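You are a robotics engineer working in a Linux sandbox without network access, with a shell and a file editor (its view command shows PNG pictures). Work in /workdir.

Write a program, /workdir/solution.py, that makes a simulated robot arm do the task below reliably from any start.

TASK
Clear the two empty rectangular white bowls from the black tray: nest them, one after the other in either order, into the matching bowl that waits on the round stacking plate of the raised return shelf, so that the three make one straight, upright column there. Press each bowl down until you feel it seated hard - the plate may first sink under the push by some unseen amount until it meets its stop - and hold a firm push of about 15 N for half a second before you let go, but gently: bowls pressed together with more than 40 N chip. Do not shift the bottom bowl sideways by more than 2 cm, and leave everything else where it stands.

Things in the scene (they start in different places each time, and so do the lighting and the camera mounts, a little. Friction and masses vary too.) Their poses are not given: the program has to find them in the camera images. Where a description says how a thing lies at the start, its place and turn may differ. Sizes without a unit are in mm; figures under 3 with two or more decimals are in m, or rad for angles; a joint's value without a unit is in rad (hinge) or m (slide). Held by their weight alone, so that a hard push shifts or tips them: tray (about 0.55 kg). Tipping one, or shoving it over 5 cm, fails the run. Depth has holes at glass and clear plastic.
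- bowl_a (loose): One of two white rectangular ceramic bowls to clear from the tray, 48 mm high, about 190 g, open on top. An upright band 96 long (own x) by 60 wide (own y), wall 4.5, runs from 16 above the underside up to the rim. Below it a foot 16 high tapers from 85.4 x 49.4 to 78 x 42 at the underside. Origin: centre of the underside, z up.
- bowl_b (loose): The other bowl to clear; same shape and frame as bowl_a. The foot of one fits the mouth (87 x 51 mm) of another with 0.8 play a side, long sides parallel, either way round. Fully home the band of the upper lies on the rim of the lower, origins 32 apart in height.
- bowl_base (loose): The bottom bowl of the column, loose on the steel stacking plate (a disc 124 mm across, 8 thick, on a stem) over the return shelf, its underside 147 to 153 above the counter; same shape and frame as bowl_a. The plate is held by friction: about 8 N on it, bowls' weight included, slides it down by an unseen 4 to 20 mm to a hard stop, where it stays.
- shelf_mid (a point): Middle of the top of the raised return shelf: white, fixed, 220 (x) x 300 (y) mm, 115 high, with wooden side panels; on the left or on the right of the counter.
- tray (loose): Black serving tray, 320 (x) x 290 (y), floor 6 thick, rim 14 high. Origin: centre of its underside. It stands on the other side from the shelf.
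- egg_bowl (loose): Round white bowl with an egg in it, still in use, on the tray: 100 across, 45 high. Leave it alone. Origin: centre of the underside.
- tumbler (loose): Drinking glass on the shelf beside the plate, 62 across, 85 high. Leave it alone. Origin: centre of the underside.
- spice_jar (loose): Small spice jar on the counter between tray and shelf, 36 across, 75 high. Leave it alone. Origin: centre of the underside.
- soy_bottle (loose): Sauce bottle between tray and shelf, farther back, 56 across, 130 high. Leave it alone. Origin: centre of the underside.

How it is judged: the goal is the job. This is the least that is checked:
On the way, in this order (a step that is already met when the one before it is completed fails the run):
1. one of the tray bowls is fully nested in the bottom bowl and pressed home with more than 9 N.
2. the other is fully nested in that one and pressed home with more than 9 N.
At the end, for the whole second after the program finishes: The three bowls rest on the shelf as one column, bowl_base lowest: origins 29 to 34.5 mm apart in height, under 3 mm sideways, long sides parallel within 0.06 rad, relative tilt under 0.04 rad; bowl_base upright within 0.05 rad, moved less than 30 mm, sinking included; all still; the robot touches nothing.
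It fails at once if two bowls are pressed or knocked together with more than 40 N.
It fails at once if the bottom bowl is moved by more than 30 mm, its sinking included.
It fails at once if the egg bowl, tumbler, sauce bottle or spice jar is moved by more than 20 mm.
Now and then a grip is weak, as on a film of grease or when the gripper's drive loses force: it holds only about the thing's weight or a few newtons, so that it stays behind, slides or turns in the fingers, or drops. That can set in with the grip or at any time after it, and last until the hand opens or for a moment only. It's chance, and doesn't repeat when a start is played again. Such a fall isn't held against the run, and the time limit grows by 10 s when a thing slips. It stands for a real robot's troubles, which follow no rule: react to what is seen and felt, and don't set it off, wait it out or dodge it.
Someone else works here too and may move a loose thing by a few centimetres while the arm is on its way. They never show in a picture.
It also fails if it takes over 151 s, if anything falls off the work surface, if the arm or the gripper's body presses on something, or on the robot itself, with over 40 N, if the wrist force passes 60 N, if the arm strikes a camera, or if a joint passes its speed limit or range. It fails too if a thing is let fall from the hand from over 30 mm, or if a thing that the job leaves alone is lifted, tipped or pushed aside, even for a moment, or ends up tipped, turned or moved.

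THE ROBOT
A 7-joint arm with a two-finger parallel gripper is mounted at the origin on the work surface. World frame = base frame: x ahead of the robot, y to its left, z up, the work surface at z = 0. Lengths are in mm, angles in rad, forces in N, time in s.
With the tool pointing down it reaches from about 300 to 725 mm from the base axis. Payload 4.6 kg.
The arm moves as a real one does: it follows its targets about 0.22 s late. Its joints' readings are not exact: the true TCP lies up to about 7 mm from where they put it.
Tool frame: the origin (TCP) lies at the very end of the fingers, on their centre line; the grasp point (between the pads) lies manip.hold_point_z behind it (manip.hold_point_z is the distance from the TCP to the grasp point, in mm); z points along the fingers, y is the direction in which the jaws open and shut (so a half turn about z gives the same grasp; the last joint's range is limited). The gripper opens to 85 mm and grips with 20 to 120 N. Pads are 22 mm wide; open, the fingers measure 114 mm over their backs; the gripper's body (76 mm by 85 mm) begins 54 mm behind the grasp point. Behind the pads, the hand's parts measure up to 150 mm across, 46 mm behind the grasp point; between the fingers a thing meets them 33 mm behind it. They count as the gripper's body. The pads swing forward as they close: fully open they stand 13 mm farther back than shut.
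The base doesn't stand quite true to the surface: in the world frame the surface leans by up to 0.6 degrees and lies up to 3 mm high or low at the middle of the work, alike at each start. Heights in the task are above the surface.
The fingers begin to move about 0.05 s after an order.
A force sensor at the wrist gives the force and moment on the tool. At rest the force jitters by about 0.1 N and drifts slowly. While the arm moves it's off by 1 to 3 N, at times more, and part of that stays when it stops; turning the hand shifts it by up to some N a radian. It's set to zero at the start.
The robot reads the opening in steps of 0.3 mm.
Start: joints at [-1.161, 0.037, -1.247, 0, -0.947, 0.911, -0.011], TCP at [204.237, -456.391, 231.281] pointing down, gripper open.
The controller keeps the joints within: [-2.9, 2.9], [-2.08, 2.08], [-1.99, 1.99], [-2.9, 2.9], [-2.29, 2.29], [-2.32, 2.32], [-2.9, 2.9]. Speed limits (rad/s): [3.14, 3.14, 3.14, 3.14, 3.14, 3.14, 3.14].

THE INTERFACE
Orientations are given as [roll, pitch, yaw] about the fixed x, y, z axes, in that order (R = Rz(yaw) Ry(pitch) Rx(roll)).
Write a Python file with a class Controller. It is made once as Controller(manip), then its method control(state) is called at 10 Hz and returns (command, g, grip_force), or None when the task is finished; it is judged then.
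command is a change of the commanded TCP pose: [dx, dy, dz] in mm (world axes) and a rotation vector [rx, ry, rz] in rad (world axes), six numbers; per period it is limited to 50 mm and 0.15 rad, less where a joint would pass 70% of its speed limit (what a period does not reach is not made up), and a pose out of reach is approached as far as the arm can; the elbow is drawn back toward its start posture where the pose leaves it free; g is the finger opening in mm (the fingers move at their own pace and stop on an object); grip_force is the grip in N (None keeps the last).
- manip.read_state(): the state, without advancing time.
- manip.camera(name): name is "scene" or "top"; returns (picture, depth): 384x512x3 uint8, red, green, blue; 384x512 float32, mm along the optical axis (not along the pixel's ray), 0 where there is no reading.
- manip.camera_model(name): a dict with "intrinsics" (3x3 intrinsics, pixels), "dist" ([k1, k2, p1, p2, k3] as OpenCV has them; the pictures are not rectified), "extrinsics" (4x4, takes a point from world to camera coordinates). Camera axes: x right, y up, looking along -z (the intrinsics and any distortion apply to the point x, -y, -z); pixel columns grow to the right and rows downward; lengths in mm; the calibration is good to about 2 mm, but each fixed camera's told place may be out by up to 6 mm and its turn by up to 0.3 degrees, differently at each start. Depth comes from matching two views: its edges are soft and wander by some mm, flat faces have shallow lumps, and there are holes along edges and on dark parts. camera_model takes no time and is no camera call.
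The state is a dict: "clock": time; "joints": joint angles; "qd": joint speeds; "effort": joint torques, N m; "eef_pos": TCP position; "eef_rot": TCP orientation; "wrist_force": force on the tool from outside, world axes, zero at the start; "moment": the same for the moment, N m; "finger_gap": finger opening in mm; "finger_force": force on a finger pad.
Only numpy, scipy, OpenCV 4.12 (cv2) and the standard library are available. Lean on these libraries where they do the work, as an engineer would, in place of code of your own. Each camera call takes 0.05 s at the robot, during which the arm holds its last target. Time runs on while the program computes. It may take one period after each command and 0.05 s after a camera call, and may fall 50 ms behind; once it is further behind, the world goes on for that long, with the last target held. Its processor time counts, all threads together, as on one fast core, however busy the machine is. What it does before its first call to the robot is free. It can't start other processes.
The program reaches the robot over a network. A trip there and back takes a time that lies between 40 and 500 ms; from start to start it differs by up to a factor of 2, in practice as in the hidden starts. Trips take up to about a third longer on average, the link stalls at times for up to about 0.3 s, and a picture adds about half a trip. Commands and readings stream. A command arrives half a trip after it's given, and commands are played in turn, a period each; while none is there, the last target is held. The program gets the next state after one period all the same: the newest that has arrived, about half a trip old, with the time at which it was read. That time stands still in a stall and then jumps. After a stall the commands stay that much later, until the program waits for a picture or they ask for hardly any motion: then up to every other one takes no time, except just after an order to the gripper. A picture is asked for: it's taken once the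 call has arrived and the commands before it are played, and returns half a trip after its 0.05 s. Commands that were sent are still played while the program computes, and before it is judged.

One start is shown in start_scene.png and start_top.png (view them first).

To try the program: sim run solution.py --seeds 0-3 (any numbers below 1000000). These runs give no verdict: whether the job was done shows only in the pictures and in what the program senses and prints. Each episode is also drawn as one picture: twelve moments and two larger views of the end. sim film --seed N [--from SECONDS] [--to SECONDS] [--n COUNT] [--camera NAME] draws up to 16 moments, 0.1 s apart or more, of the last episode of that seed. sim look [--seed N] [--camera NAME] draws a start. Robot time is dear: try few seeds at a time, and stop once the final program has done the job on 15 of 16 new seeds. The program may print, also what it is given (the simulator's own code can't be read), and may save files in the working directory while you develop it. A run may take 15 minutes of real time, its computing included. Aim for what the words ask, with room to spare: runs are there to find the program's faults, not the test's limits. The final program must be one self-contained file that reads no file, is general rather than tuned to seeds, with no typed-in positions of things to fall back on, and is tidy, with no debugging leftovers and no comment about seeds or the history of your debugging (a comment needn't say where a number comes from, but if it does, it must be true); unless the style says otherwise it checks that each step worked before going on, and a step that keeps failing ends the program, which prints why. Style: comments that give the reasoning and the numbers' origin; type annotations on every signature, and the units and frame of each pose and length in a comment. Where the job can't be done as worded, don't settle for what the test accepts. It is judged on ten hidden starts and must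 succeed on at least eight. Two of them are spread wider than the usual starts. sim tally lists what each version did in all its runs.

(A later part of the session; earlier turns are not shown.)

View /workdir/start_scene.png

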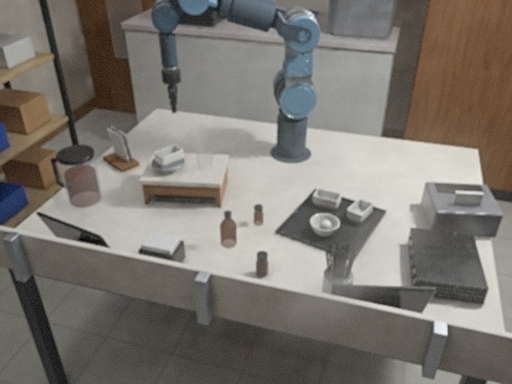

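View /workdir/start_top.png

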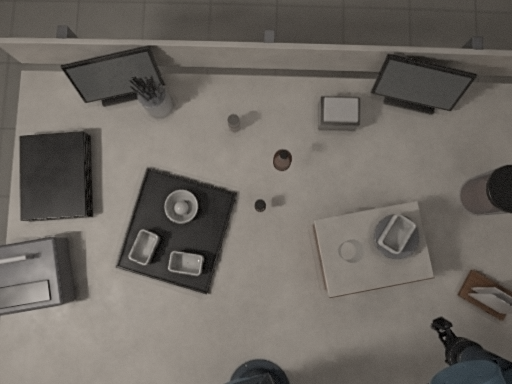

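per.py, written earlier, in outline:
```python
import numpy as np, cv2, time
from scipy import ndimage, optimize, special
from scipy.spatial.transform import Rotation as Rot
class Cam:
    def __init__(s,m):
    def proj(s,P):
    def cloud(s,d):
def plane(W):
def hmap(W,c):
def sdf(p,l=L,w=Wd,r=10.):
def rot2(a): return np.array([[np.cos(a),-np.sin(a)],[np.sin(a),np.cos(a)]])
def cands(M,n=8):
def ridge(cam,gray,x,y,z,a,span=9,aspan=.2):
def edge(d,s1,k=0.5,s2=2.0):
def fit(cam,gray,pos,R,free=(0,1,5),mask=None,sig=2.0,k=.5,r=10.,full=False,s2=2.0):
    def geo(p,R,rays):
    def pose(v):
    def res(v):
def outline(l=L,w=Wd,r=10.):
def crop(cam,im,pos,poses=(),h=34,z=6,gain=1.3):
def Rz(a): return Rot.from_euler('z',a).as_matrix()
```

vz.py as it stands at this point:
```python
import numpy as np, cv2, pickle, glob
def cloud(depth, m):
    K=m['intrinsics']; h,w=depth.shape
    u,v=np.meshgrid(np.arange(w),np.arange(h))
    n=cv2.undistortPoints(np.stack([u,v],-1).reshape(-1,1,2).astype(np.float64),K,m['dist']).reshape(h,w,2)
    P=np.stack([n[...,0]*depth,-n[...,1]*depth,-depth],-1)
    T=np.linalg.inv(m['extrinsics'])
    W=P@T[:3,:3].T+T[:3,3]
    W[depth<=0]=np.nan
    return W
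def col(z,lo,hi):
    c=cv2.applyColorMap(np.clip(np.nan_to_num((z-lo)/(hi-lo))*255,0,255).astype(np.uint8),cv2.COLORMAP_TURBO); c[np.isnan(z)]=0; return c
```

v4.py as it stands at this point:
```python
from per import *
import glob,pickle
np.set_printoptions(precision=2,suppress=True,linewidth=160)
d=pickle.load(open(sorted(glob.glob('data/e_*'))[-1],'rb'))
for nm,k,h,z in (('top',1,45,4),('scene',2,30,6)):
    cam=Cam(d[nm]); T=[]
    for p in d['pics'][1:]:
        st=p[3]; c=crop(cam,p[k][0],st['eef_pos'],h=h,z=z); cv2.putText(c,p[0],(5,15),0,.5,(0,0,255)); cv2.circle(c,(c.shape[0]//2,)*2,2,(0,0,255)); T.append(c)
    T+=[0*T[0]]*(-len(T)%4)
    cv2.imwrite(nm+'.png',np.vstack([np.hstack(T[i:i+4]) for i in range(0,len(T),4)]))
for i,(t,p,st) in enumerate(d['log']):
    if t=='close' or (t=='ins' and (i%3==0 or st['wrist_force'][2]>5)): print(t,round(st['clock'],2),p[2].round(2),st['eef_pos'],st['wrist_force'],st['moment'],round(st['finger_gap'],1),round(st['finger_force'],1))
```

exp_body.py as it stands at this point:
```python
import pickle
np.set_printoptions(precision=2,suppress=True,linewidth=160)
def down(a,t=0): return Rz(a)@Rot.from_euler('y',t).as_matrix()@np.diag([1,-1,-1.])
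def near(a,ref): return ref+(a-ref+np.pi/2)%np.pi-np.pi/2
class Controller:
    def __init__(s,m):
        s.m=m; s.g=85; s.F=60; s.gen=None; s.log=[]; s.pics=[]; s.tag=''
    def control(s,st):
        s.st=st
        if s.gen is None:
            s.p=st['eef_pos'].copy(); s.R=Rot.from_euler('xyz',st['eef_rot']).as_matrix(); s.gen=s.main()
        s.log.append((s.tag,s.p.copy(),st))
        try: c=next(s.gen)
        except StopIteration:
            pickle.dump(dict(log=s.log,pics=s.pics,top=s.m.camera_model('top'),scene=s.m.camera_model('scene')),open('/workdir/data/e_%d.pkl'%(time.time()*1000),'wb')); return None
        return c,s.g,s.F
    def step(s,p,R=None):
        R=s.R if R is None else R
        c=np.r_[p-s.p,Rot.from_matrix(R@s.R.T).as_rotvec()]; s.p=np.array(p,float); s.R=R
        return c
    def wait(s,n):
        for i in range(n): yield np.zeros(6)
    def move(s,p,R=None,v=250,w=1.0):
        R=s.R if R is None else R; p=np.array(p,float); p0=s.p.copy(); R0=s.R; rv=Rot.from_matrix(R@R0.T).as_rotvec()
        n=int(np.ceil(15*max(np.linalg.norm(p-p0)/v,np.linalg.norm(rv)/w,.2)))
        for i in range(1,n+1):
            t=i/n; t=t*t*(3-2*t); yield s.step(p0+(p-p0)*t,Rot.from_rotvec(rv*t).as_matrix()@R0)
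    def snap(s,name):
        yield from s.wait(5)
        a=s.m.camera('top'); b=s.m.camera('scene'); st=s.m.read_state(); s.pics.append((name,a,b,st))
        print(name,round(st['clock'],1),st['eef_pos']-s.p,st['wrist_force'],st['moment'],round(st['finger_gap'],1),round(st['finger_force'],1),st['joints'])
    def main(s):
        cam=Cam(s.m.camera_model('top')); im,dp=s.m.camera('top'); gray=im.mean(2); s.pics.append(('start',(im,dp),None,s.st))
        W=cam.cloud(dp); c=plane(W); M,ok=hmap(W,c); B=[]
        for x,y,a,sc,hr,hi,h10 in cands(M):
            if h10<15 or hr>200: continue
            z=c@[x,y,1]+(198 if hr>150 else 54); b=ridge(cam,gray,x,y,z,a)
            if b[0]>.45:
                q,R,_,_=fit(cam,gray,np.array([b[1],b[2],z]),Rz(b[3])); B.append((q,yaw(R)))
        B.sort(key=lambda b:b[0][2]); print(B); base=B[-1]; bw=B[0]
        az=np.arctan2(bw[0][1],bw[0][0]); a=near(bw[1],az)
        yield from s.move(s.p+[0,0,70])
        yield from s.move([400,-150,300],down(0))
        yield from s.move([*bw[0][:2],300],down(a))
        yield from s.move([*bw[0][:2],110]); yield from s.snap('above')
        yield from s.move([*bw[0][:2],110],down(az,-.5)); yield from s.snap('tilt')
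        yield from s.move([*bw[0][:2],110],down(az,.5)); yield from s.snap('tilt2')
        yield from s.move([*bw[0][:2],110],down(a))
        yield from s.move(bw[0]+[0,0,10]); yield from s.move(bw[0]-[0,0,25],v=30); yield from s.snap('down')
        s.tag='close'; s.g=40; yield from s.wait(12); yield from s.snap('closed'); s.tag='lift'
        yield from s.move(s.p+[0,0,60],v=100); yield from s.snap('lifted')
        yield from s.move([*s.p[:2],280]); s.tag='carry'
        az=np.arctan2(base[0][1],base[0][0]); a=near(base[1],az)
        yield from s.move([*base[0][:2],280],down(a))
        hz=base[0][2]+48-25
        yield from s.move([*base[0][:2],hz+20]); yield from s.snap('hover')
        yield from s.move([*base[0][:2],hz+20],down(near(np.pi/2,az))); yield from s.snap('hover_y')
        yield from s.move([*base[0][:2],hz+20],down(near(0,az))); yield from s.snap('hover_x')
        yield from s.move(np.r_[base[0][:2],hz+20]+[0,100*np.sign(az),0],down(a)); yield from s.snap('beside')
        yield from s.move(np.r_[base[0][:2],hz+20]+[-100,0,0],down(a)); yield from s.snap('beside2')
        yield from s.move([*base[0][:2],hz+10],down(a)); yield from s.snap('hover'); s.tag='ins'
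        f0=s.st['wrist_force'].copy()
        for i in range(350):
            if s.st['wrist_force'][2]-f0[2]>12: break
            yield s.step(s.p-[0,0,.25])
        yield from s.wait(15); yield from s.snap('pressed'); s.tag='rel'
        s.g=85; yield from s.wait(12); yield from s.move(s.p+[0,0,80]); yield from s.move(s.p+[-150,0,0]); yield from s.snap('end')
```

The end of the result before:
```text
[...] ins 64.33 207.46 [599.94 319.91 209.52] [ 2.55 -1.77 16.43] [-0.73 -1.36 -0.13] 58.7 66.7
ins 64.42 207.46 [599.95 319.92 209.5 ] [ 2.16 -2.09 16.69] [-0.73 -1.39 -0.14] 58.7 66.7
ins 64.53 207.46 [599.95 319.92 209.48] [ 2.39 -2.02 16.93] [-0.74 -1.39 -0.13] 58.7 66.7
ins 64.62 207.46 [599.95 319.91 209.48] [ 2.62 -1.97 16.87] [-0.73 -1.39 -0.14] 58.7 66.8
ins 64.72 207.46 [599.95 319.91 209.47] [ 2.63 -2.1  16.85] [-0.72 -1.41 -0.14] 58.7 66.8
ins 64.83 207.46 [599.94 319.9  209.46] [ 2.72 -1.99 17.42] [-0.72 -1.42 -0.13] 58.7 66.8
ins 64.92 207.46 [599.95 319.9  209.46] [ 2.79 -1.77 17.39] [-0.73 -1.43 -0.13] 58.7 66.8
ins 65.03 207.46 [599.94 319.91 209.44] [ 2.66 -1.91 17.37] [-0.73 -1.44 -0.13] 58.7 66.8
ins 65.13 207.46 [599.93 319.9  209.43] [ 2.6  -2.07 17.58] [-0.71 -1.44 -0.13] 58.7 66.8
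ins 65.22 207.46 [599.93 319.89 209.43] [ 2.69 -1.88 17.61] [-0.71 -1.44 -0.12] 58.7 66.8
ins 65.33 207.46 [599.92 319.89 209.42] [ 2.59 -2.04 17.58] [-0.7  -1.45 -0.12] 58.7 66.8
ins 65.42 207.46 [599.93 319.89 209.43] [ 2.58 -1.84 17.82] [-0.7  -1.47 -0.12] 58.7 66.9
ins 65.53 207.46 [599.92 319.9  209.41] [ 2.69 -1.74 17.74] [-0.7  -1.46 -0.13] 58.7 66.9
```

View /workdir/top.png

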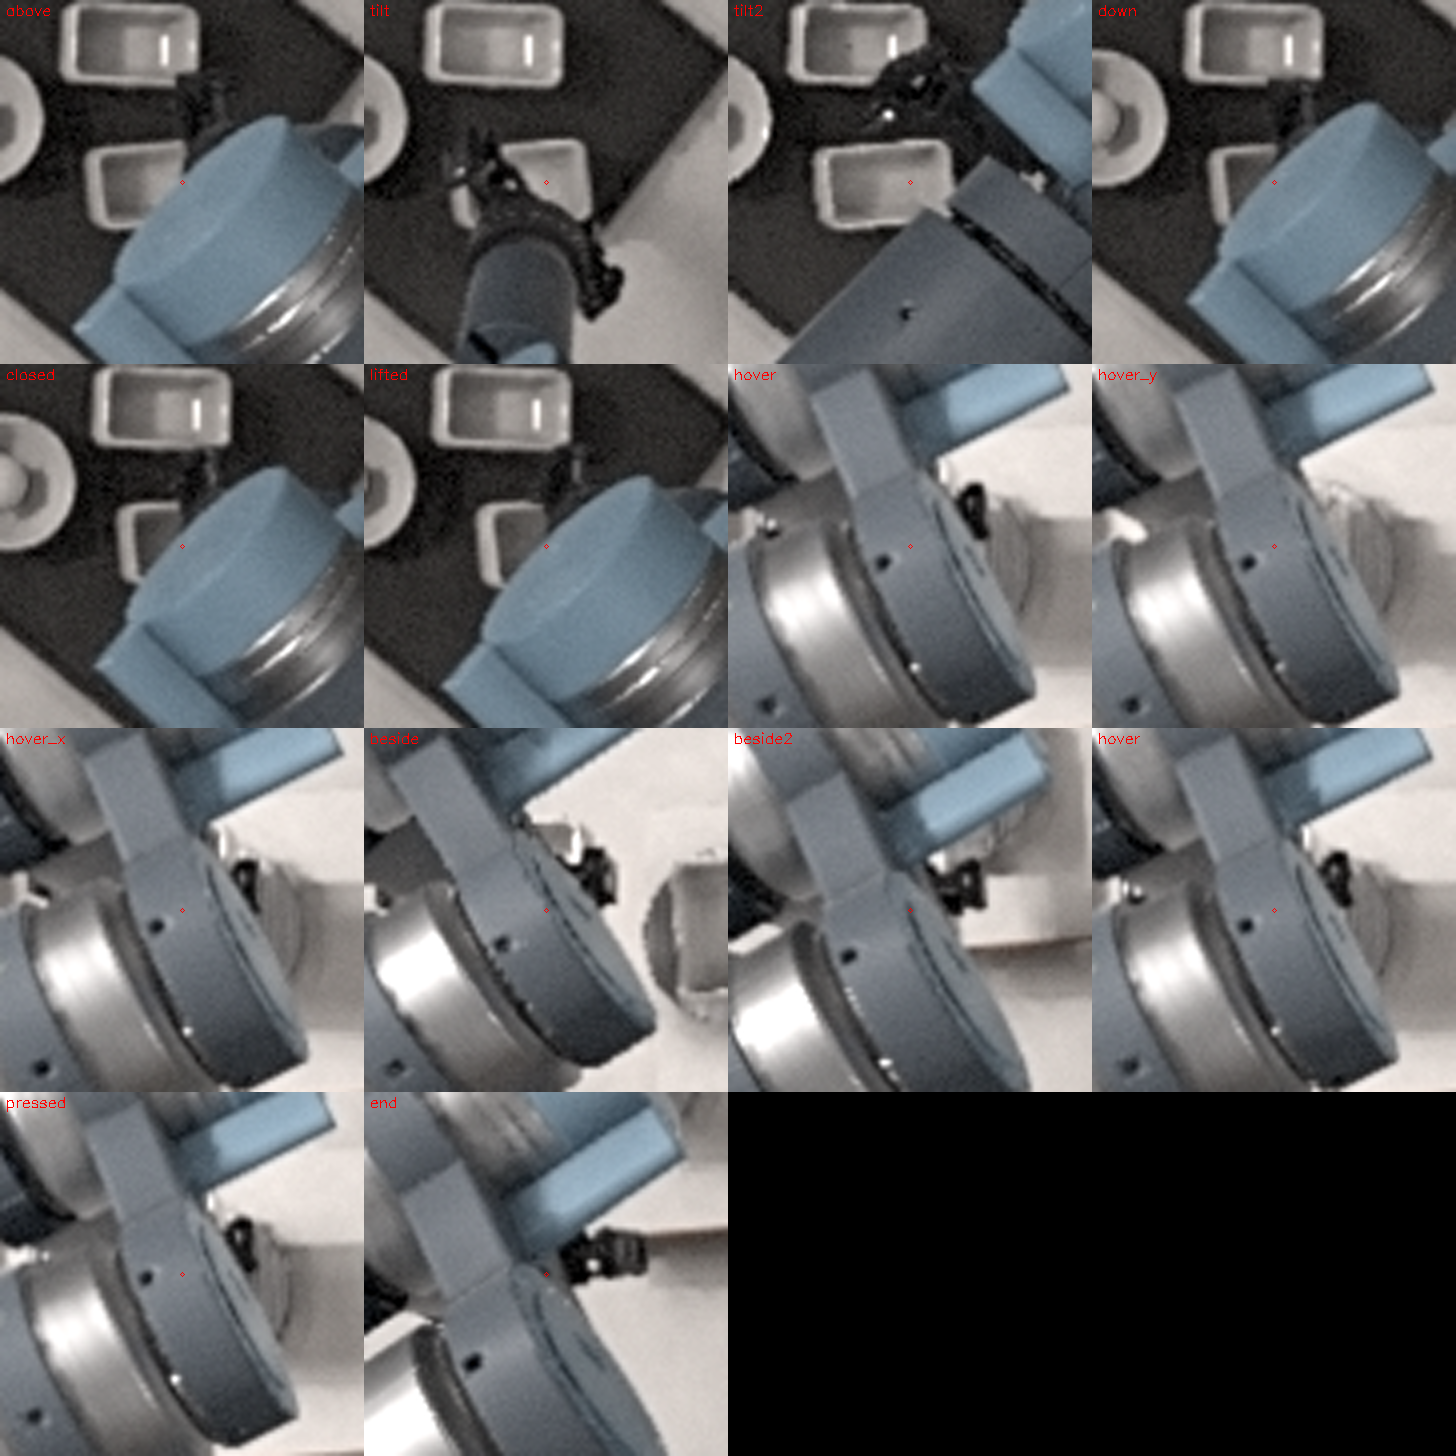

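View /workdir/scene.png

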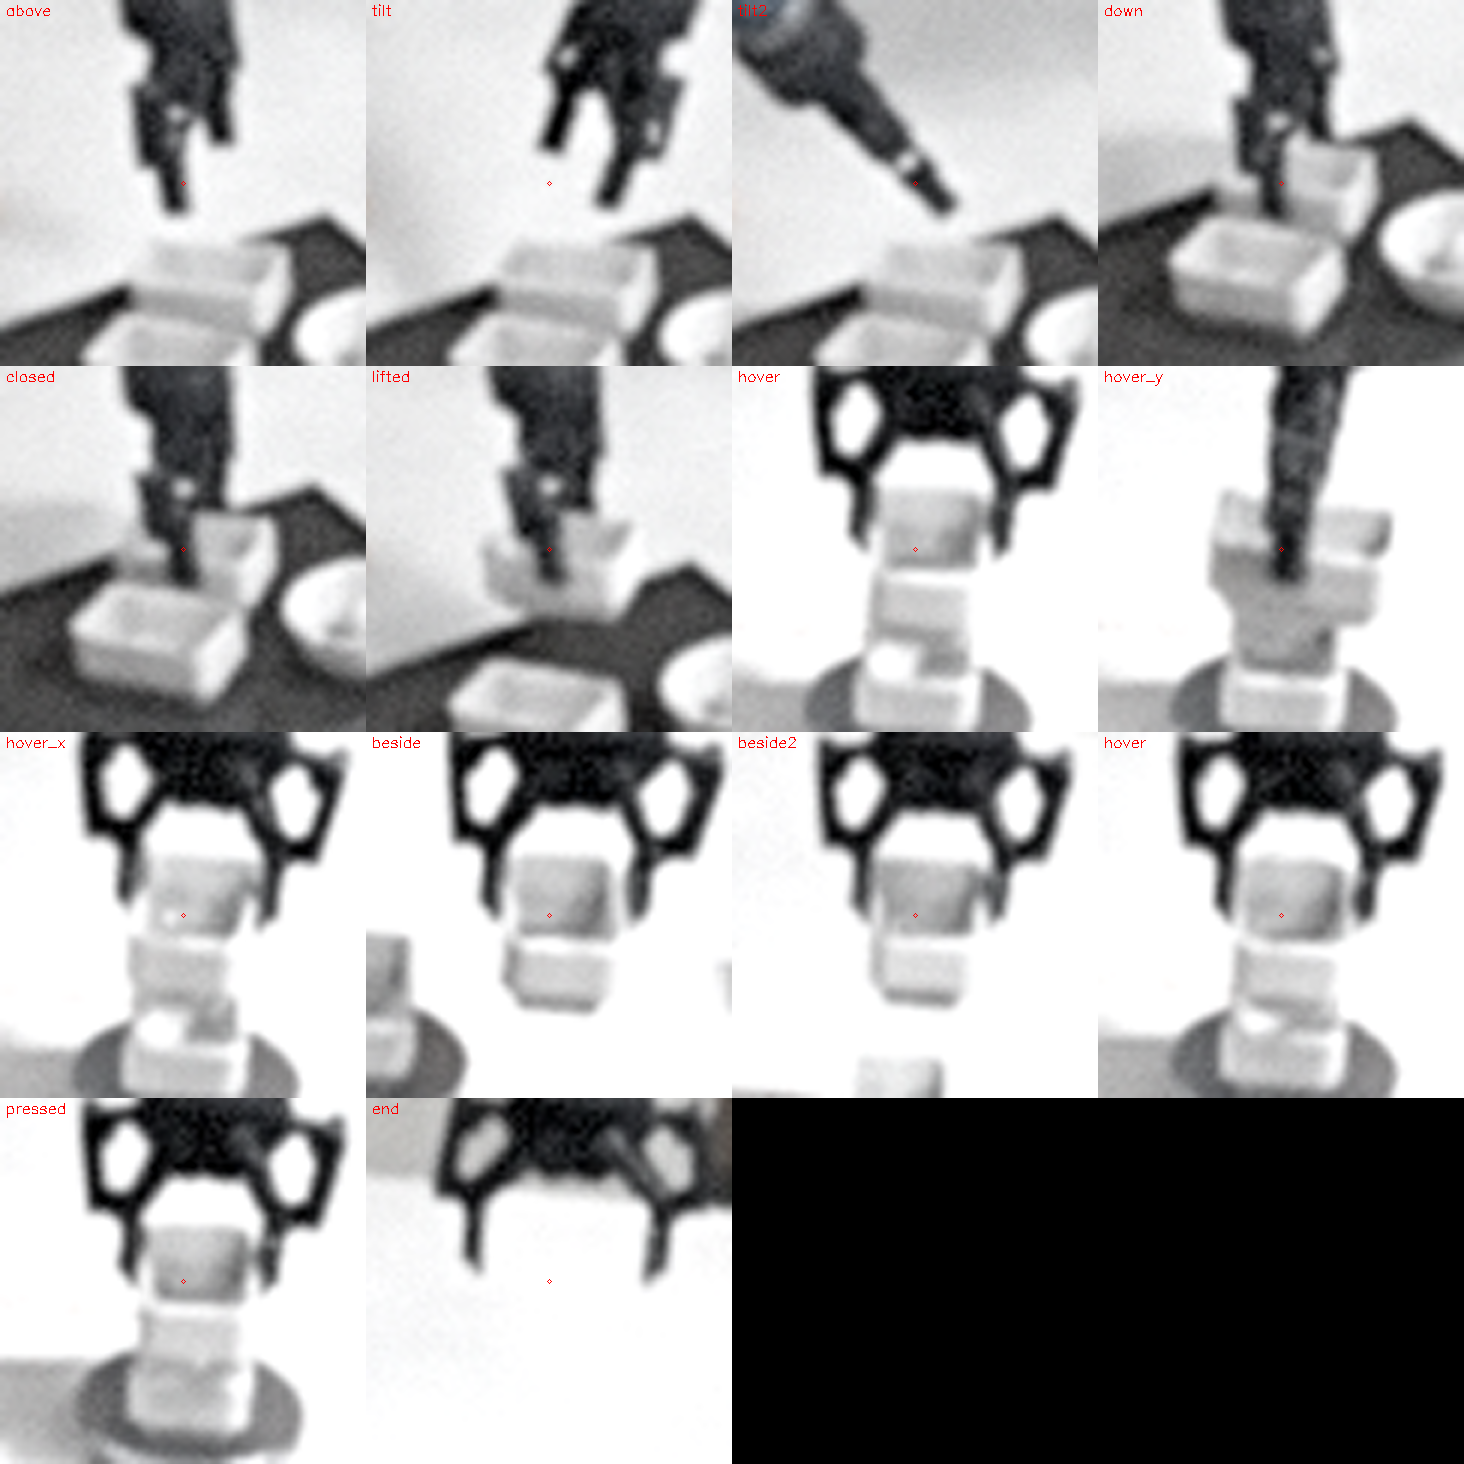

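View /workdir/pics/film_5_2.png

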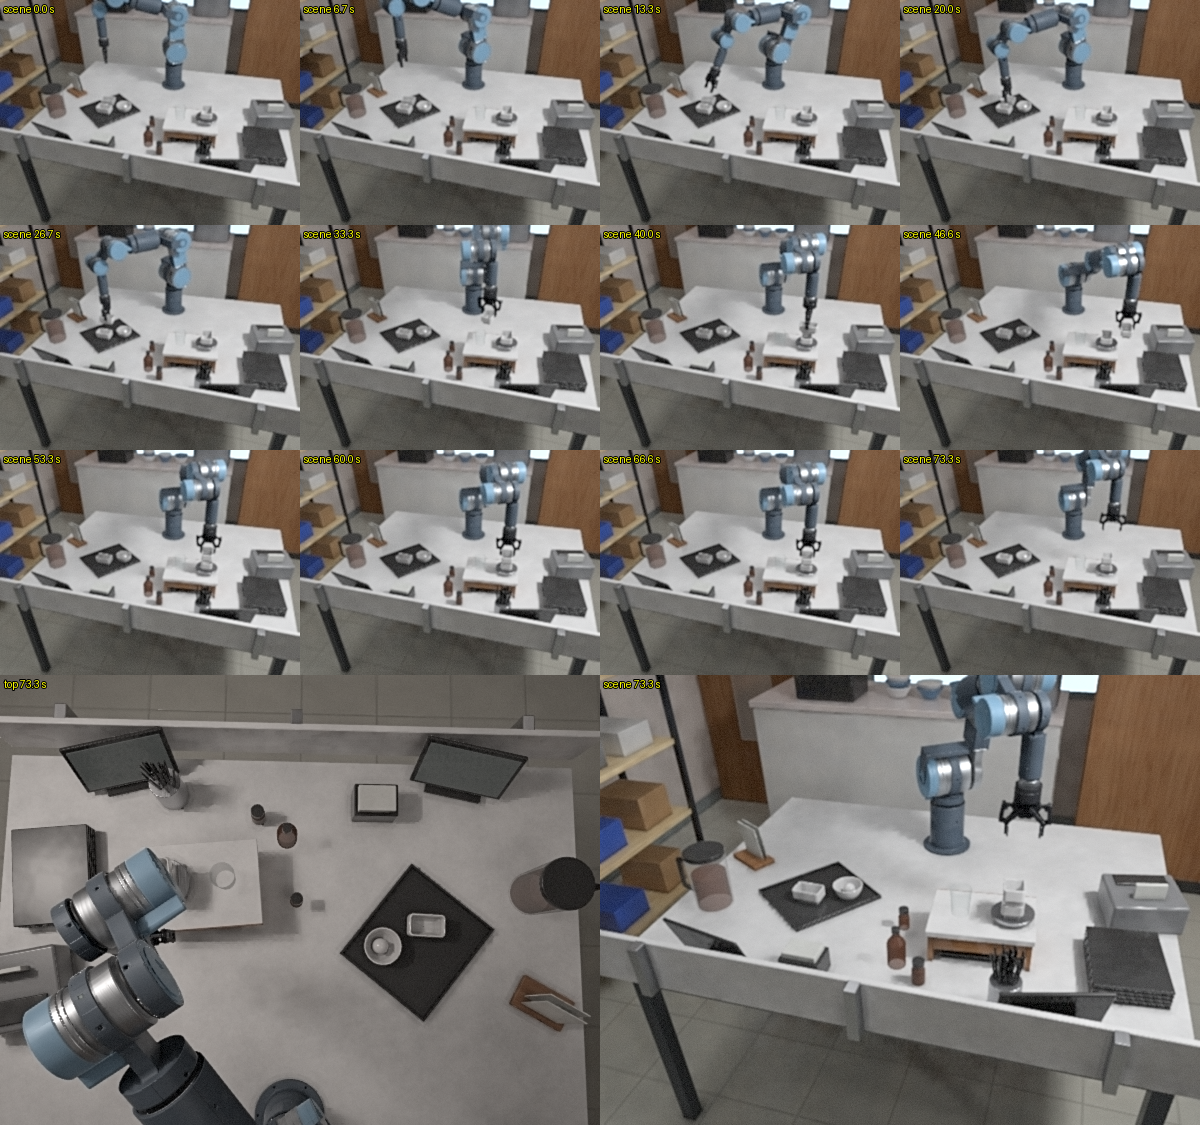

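```bash
cd /workdir; python3 - <<'E'
s=open('exp_body.py').read()
a=s.index("        yield from s.move(s.p+[0,0,70])")
s=s[:a]+'''        def lean(az,t,spin=0): return Rz(az)@Rot.from_euler('y',-t).as_matrix()@Rz(spin)@np.diag([1,-1,-1.])
        azb=np.arctan2(base[0][1],base[0][0]); ub=np.array([np.cos(azb),np.sin(azb),0]); ut=np.array([np.cos(az),np.sin(az),0])
        yield from s.move(s.p+[0,0,60])
        yield from s.move([450,-100,290],down(0),v=400)
        P=base[0]-110*ub+[0,0,45]
        yield from s.move(P,lean(azb,.6),v=400); yield from s.snap('s_open.6')
        yield from s.move(P,lean(azb,.95)); yield from s.snap('s_open.95')
        s.g=0; yield from s.wait(6); yield from s.snap('s_shut.95')
        yield from s.move(P,lean(azb,.6)); yield from s.snap('s_shut.6')
        s.g=40; yield from s.wait(6); yield from s.snap('s_40.6')
        s.g=85; yield from s.move([*bw[0][:2],250],down(a),v=400)
        yield from s.move(bw[0]+[0,0,20]); yield from s.move(bw[0]-[0,0,25],v=40)
        yield from s.wait(5)
        s.tag='close'; s.F=20; s.g=40; yield from s.wait(12); s.tag='lift'
        yield from s.move(s.p+[0,0,2]); yield from s.wait(10); s.tag='ins'
        for i in range(50):
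            if s.st['wrist_force'][2]>25: break
            yield s.step(s.p-[0,0,.1])
        yield from s.wait(10);s.tag=''
        yield from s.move(s.p+[0,0,5]); s.F=60
        yield from s.move([*s.p[:2],290]); s.tag='carry'
        P=base[0]-110*ub+[0,0,70]
        yield from s.move(P,down(azb),v=300)
        for t,sp in ((.6,0),(.6,np.pi/2),(.6,-np.pi/2),(.9,-np.pi/2),(.4,-np.pi/2)):
            yield from s.move(P,lean(azb,t,sp),w=1.5); yield from s.snap('held %.1f %.1f'%(t,sp))
'''
open('exp_body2.py','w').write(s)
E
cat per.py exp_body2.py > exp.py; sim run exp.py --seeds 1-2; ls data
cat > v4.py <<'E'
from per import *
from vz import col
import glob,pickle
np.set_printoptions(precision=2,suppress=True,linewidth=160)
for n,f in enumerate(sorted(glob.glob('data/e_*'))[-2:]):
  d=pickle.load(open(f,'rb'))
  cam=Cam(d['top']); T=[];D=[]
  for p in d['pics'][1:]:
        st=p[3]; c=crop(cam,p[1][0],st['eef_pos'],h=45,z=4,gain=1.5); cv2.putText(c,p[0],(5,15),0,.5,(0,0,255)); cv2.circle(c,(c.shape[0]//2,)*2,2,(0,0,255)); T.append(c)
        z=st['eef_pos'][2]; D.append(crop(cam,col(cam.cloud(p[1][1])[...,2],z-60,z+160)[...,::-1],st['eef_pos'],h=45,z=4,gain=1))
  cv2.imwrite('top%d.png'%n,np.vstack([np.hstack(x) for x in (T[:5],D[:5],T[5:],D[5:])]))
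  for i,(t,p,st) in enumerate(d['log']):
    if t=='ins' and i%2: print(t,round(st['clock'],2),p[2].round(2),st['eef_pos'],st['wrist_force'],st['moment'],round(st['finger_gap'],1),round(st['finger_force'],1))
E
python3 v4.py
```

View /workdir/top0.png

View /workdir/top1.png

```text
seed 1: ran (47.81 s, 0.52 s of it while the program computed)
  peaks (forces smoothed over 0.04 s; joint_speed as a share of its limit): {'wrist_N': 37.81, 'joint_speed': 0.63}
  printed:
    [(array([497.5 , 253.37,  49.65]), np.float64(2.3104459496155996)), (array([498.75, 393.22,  50.13]), np.float64(2.3433742343397843)), (array([ 636.64, -221.05,  191.61]), np.float64(2.5003931676653415))]
    s_open.6 5.9 [ 0.06 -0.19  0.24] [-0.6   2.92  1.44] [0.11 0.33 0.03] 84.9 0.0 [-0.35 -0.51 -1.85  0.01 -0.93  0.28 -0.02]
    s_open.95 8.2 [ 0.99 -0.45 -1.28] [-1.42  3.26  1.49] [0.15 0.48 0.03] 84.9 0.0 [-0.38 -0.6  -1.99  0.05 -1.45 -0.61 -0.06]
    s_shut.95 10.4 [ 0.99 -0.44 -1.29] [-1.48  3.09  1.88] [0.14 0.48 0.02] 0.0 0.0 [-0.38 -0.6  -1.99  0.05 -1.45 -0.61 -0.06]
    s_shut.6 12.7 [ 1.03 -0.45 -1.15] [-0.23  2.56  1.58] [0.11 0.32 0.04] 0.0 0.0 [-0.35 -0.29 -1.59  0.01 -1.33 -0.04 -0.02]
    s_40.6 15.0 [ 1.03 -0.46 -1.15] [-0.35  2.9   1.31] [0.11 0.31 0.02] 40.0 0.0 [-0.35 -0.35 -1.66  0.01 -1.19  0.09 -0.02]
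    held 0.6 0.0 33.9 [ 0.98 -0.45 -1.18] [-0.31  2.73 -0.59] [0.17 0.54 0.03] 59.0 64.7 [-0.35 -0.45 -1.74  0.01 -0.93  0.37 -0.02]
    held 0.6 1.6 37.1 [ 1.1  -0.48 -1.1 ] [-2.68  5.89 -2.63] [0.22 0.57 0.1 ] 59.0 64.7 [-0.28 -0.5  -1.79 -0.07 -0.93  0.32 -1.51]
    held 0.6 -1.6 42.0 [ 0.97 -0.43 -1.2 ] [-3.35 -0.07 -1.79] [ 0.18  0.6  -0.04] 59.0 64.8 [-0.42 -0.51 -1.8   0.1  -0.93  0.33  1.47]
    held 0.9 -1.6 44.1 [ 2.13 -0.73 -2.53] [-3.8  -0.28 -2.16] [ 0.26  0.8  -0.07] 59.0 64.8 [-0.5  -0.68 -1.99  0.2  -1.23 -0.24  1.35]
    held 0.4 -1.6 46.3 [ 2.13 -0.72 -2.53] [-2.82 -0.43 -1.6 ] [ 0.1   0.38 -0.03] 59.0 64.7 [-0.4  -0.13 -1.36  0.07 -1.12  0.43  1.5 ]
seed 2: ran (55.68 s, 0.51 s of it while the program computed)
  peaks (forces smoothed over 0.04 s; joint_speed as a share of its limit): {'wrist_N': 5.37, 'joint_speed': 0.62}
  printed:
    [(array([ 406.82, -375.16,   58.62]), np.float64(1.6635461757999688)), (array([ 510.98, -356.77,   58.64]), np.float64(1.5342244712074506)), (array([598.71, 319.72, 200.46]), np.float64(0.1113252779862642))]
    s_open.6 6.8 [ 0.05 -0.2   0.23] [-0.93  1.26  0.52] [-0.19  0.32 -0.01] 84.9 0.0 [ 0.47 -0.49 -1.82  0.01 -0.92  0.29 -0.02]
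    s_open.95 9.4 [ 0.78  0.24 -0.98] [-1.01  1.06  0.55] [-0.24  0.46 -0.01] 84.9 0.0 [ 0.45 -0.62 -1.99  0.05 -1.4  -0.55 -0.06]
    s_shut.95 12.1 [ 0.77  0.24 -0.98] [-1.14  1.02  0.76] [-0.26  0.48 -0.02] 0.0 0.0 [ 0.45 -0.62 -1.99  0.05 -1.4  -0.55 -0.06]
    s_shut.6 14.7 [ 0.8   0.26 -0.89] [-0.99  1.34  0.44] [-0.18  0.31 -0.01] 0.0 0.0 [ 0.47 -0.3  -1.58  0.01 -1.29 -0.   -0.02]
    s_40.6 17.4 [ 0.81  0.24 -0.88] [-0.98  1.43  0.34] [-0.18  0.31 -0.01] 40.0 0.0 [ 0.47 -0.36 -1.65  0.01 -1.16  0.12 -0.02]
    held 0.6 0.0 40.1 [ 0.8   0.25 -0.89] [-0.86  1.18 -1.94] [-0.29  0.53  0.  ] 58.5 72.9 [ 0.47 -0.44 -1.72  0.01 -0.93  0.38 -0.02]
    held 0.6 1.6 43.8 [ 0.81  0.27 -0.87] [-2.04  0.66 -2.62] [-0.27  0.55  0.01] 58.5 72.9 [ 0.53 -0.48 -1.76 -0.06 -0.92  0.34 -1.53]
    held 0.6 -1.6 49.0 [ 0.76  0.24 -0.93] [-0.44 -0.05 -1.88] [-0.32  0.54  0.  ] 58.5 72.9 [ 0.42 -0.49 -1.77  0.08 -0.92  0.35  1.49]
    held 0.9 -1.6 51.5 [ 1.42  0.66 -1.69] [-0.64  0.04 -1.72] [-0.43  0.76 -0.  ] 58.5 73.0 [ 0.35 -0.69 -1.98  0.17 -1.2  -0.21  1.39]
    held 0.4 -1.6 54.1 [ 1.4   0.67 -1.7 ] [-0.21 -0.01 -2.11] [-0.22  0.33 -0.  ] 58.5 72.9 [ 0.43 -0.13 -1.35  0.06 -1.1   0.46  1.52]
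seed 1 drawn, picture: /workdir/pics/film_7_1.png
seed 2 drawn, picture: /workdir/pics/film_7_2.png
2 run
e_1799215406668.pkl
e_1799215818544.pkl
e_1799215891408.pkl
g_1799214776219.pkl
g_1799214776338.pkl
g_1799214780878.pkl
g_1799214788769.pkl
ins 22.68 26.45 [498.59 253.03  25.61] [ 0.86  0.58 -1.93] [ 0.   -0.03  0.01] 59.8 22.1
ins 22.88 26.25 [498.53 252.99  25.54] [ 0.76  0.83 -2.02] [-0.   -0.03  0.01] 59.8 22.1
ins 23.07 26.05 [498.52 252.98  25.47] [ 0.84  1.02 -1.84] [-0.   -0.03  0.02] 59.8 22.1
ins 23.28 25.85 [498.51 252.98  25.28] [ 0.55  0.95 -1.9 ] [ 0.01 -0.04  0.02] 59.8 22.1
ins 23.48 25.65 [498.51 252.98  25.09] [ 0.76  0.68 -1.78] [ 0.01 -0.04  0.01] 59.8 22.1
ins 23.68 25.45 [498.51 252.97  24.89] [ 0.68  0.89 -2.1 ] [ 0.   -0.03  0.02] 59.8 22.1
ins 23.88 25.25 [498.51 252.96  24.68] [ 0.86  0.83 -1.94] [-0.   -0.02  0.03] 59.8 22.1
ins 24.07 25.05 [498.51 252.96  24.49] [ 0.71  0.74 -1.98] [-0.01 -0.03  0.02] 59.8 22.1
ins 24.28 24.85 [498.52 252.95  24.3 ] [ 0.76  0.72 -1.88] [-0.01 -0.02  0.02] 59.8 22.1
ins 24.48 24.65 [498.53 252.96  24.12] [ 0.97  0.8  -2.02] [-0.   -0.05  0.02] 59.8 22.1
ins 24.68 24.45 [498.55 252.97  23.94] [ 0.87  0.74 -1.85] [ 0.01 -0.03  0.01] 59.8 22.1
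ins 24.88 24.25 [498.56 252.97  23.78] [ 0.84  0.62 -1.94] [-0.01 -0.03  0.01] 59.8 22.1
ins 25.08 24.05 [498.58 252.98  23.63] [ 1.15  0.9  -1.86] [ 0.   -0.02  0.01] 59.8 22.1
ins 25.28 23.85 [498.63 252.94  23.55] [0.04 0.55 1.91] [-0.    0.18  0.02] 59.8 22.4
ins 25.48 23.65 [498.64 252.95  23.52] [-2.11 -0.14  7.95] [-0.07  0.51  0.03] 59.8 23.2
ins 25.68 23.45 [498.64 252.95  23.51] [-3.51 -0.41 12.36] [-0.11  0.75  0.03] 59.8 23.7
ins 25.88 23.25 [498.64 252.94  23.49] [-4.63 -0.79 16.36] [-0.14  1.01  0.05] 59.8 24.2
ins 26.08 23.05 [498.65 252.96  23.48] [-5.95 -1.15 20.58] [-0.19  1.25  0.06] 59.8 24.7
ins 26.28 22.85 [498.65 252.95  23.47] [-7.18 -1.46 24.42] [-0.24  1.49  0.07] 59.8 25.2
ins 26.48 22.75 [498.65 252.95  23.45] [-8.18 -1.89 28.52] [-0.29  1.74  0.07] 59.8 25.6
ins 26.68 22.75 [498.67 252.96  23.45] [-9.49 -2.17 32.33] [-0.36  1.97  0.08] 59.8 26.1
ins 26.88 22.75 [498.67 252.95  23.44] [-10.55  -2.76  35.38] [-0.41  2.19  0.07] 59.8 26.5
ins 27.08 22.75 [498.92 253.06  23.44] [-7.74 -3.04 32.98] [-0.45  1.69  0.04] 59.8 26.2
ins 27.28 22.75 [498.91 253.06  23.43] [-8.52 -3.31 34.12] [-0.51  1.8   0.04] 59.8 26.3
ins 26.48 35.42 [ 407.58 -374.92   34.73] [-0.29 -0.36 -1.53] [-0.02  0.01  0.01] 59.5 21.9
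ins 26.68 35.22 [ 407.7  -375.05   34.88] [-0.48 -0.56 -1.42] [-0.02  0.02  0.01] 59.5 21.9
ins 26.88 35.02 [ 407.85 -375.13   35.02] [-0.39 -0.65 -1.53] [-0.02  0.02  0.01] 59.5 22.0
ins 27.08 34.82 [ 407.95 -375.22   35.07] [-0.61 -0.19  0.62] [0.04 0.01 0.01] 59.5 22.2
ins 27.28 34.62 [ 407.88 -375.15   34.79] [-0.67 -0.68  1.93] [-0.07  0.03  0.02] 59.5 22.6
ins 27.48 34.42 [ 407.85 -375.11   34.52] [ 0.41 -0.81  2.3 ] [-0.04 -0.19  0.01] 59.5 22.9
ins 27.68 34.22 [ 407.83 -375.05   34.29] [ 1.   -0.59  2.21] [-0.04 -0.24  0.02] 59.5 23.0
ins 27.88 34.02 [ 407.79 -375.01   34.08] [ 0.92 -0.56  2.23] [ 0.02 -0.29  0.01] 59.5 23.2
ins 28.08 33.82 [ 407.75 -374.96   33.88] [ 0.92 -0.56  2.35] [-0.04 -0.29  0.  ] 59.5 23.3
ins 28.28 33.62 [ 407.7  -374.88   33.53] [ 0.7  -0.63  2.24] [-0.01 -0.28  0.02] 59.5 23.6
ins 28.48 33.42 [ 407.67 -374.86   33.26] [ 1.04 -0.31  2.48] [ 0.01 -0.32 -0.01] 59.5 23.8
ins 28.69 33.22 [ 407.66 -374.84   33.04] [ 1.19 -0.43  2.33] [-0.01 -0.32 -0.  ] 59.5 24.0
ins 28.88 33.02 [ 407.64 -374.82   32.85] [ 0.89 -0.38  2.42] [-0.01 -0.3   0.01] 59.5 24.2
ins 29.08 32.82 [ 407.62 -374.8    32.65] [ 1.   -0.73  2.61] [-0.01 -0.29  0.  ] 59.5 24.4
ins 29.28 32.62 [ 407.59 -374.78   32.44] [ 0.97 -0.45  2.28] [-0.01 -0.28 -0.01] 59.5 24.5
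ins 29.48 32.42 [ 407.56 -374.75   32.25] [ 0.87 -0.62  2.55] [-0.  -0.3  0. ] 59.5 24.7
ins 29.68 32.22 [ 407.52 -374.72   32.05] [ 0.83 -0.55  2.34] [-0.02 -0.3   0.  ] 59.5 24.9
ins 29.88 32.02 [ 407.53 -374.73   31.81] [ 0.45 -0.38  2.47] [ 0.03 -0.2   0.01] 59.5 25.1
ins 30.08 31.82 [ 407.54 -374.74   31.59] [-0.55 -0.29  2.55] [ 0.03 -0.07  0.01] 59.5 25.3
ins 30.28 31.62 [ 407.56 -374.77   31.4 ] [-0.72 -0.25  2.55] [0.03 0.02 0.02] 59.5 25.5
ins 30.48 31.42 [ 407.59 -374.8    31.21] [-1.1  -0.52  2.65] [0.01 0.09 0.02] 59.5 25.6
ins 30.68 31.22 [ 407.6  -374.81   31.02] [-1.5  -0.43  2.83] [0.01 0.14 0.02] 59.5 25.8
ins 30.88 31.02 [ 407.62 -374.83   30.82] [-1.27 -0.42  2.48] [-0.02  0.19  0.02] 59.5 26.0
ins 31.08 30.82 [ 407.62 -374.85   30.63] [-1.4  -0.49  2.57] [-0.01  0.2   0.02] 59.5 26.2
ins 31.28 30.62 [ 407.64 -374.86   30.43] [-1.54 -0.5   2.49] [-0.    0.21  0.01] 59.5 26.4
ins 31.49 30.62 [ 407.64 -374.88   30.23] [-1.45 -0.28  2.61] [0.04 0.14 0.01] 59.5 26.6
ins 31.69 30.62 [ 407.64 -374.91   30.04] [-1.46 -0.41  2.7 ] [-0.    0.17  0.02] 59.5 26.8
ins 31.88 30.62 [ 407.65 -374.92   29.86] [-1.22 -0.41  2.68] [-0.01  0.16  0.02] 59.5 27.0
ins 32.08 30.62 [ 407.65 -374.92   29.77] [-1.27 -0.54  2.46] [-0.02  0.15  0.02] 59.5 27.1
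ins 32.28 30.62 [ 407.64 -374.91   29.74] [-1.22 -0.44  2.75] [-0.02  0.15  0.02] 59.5 27.1
```

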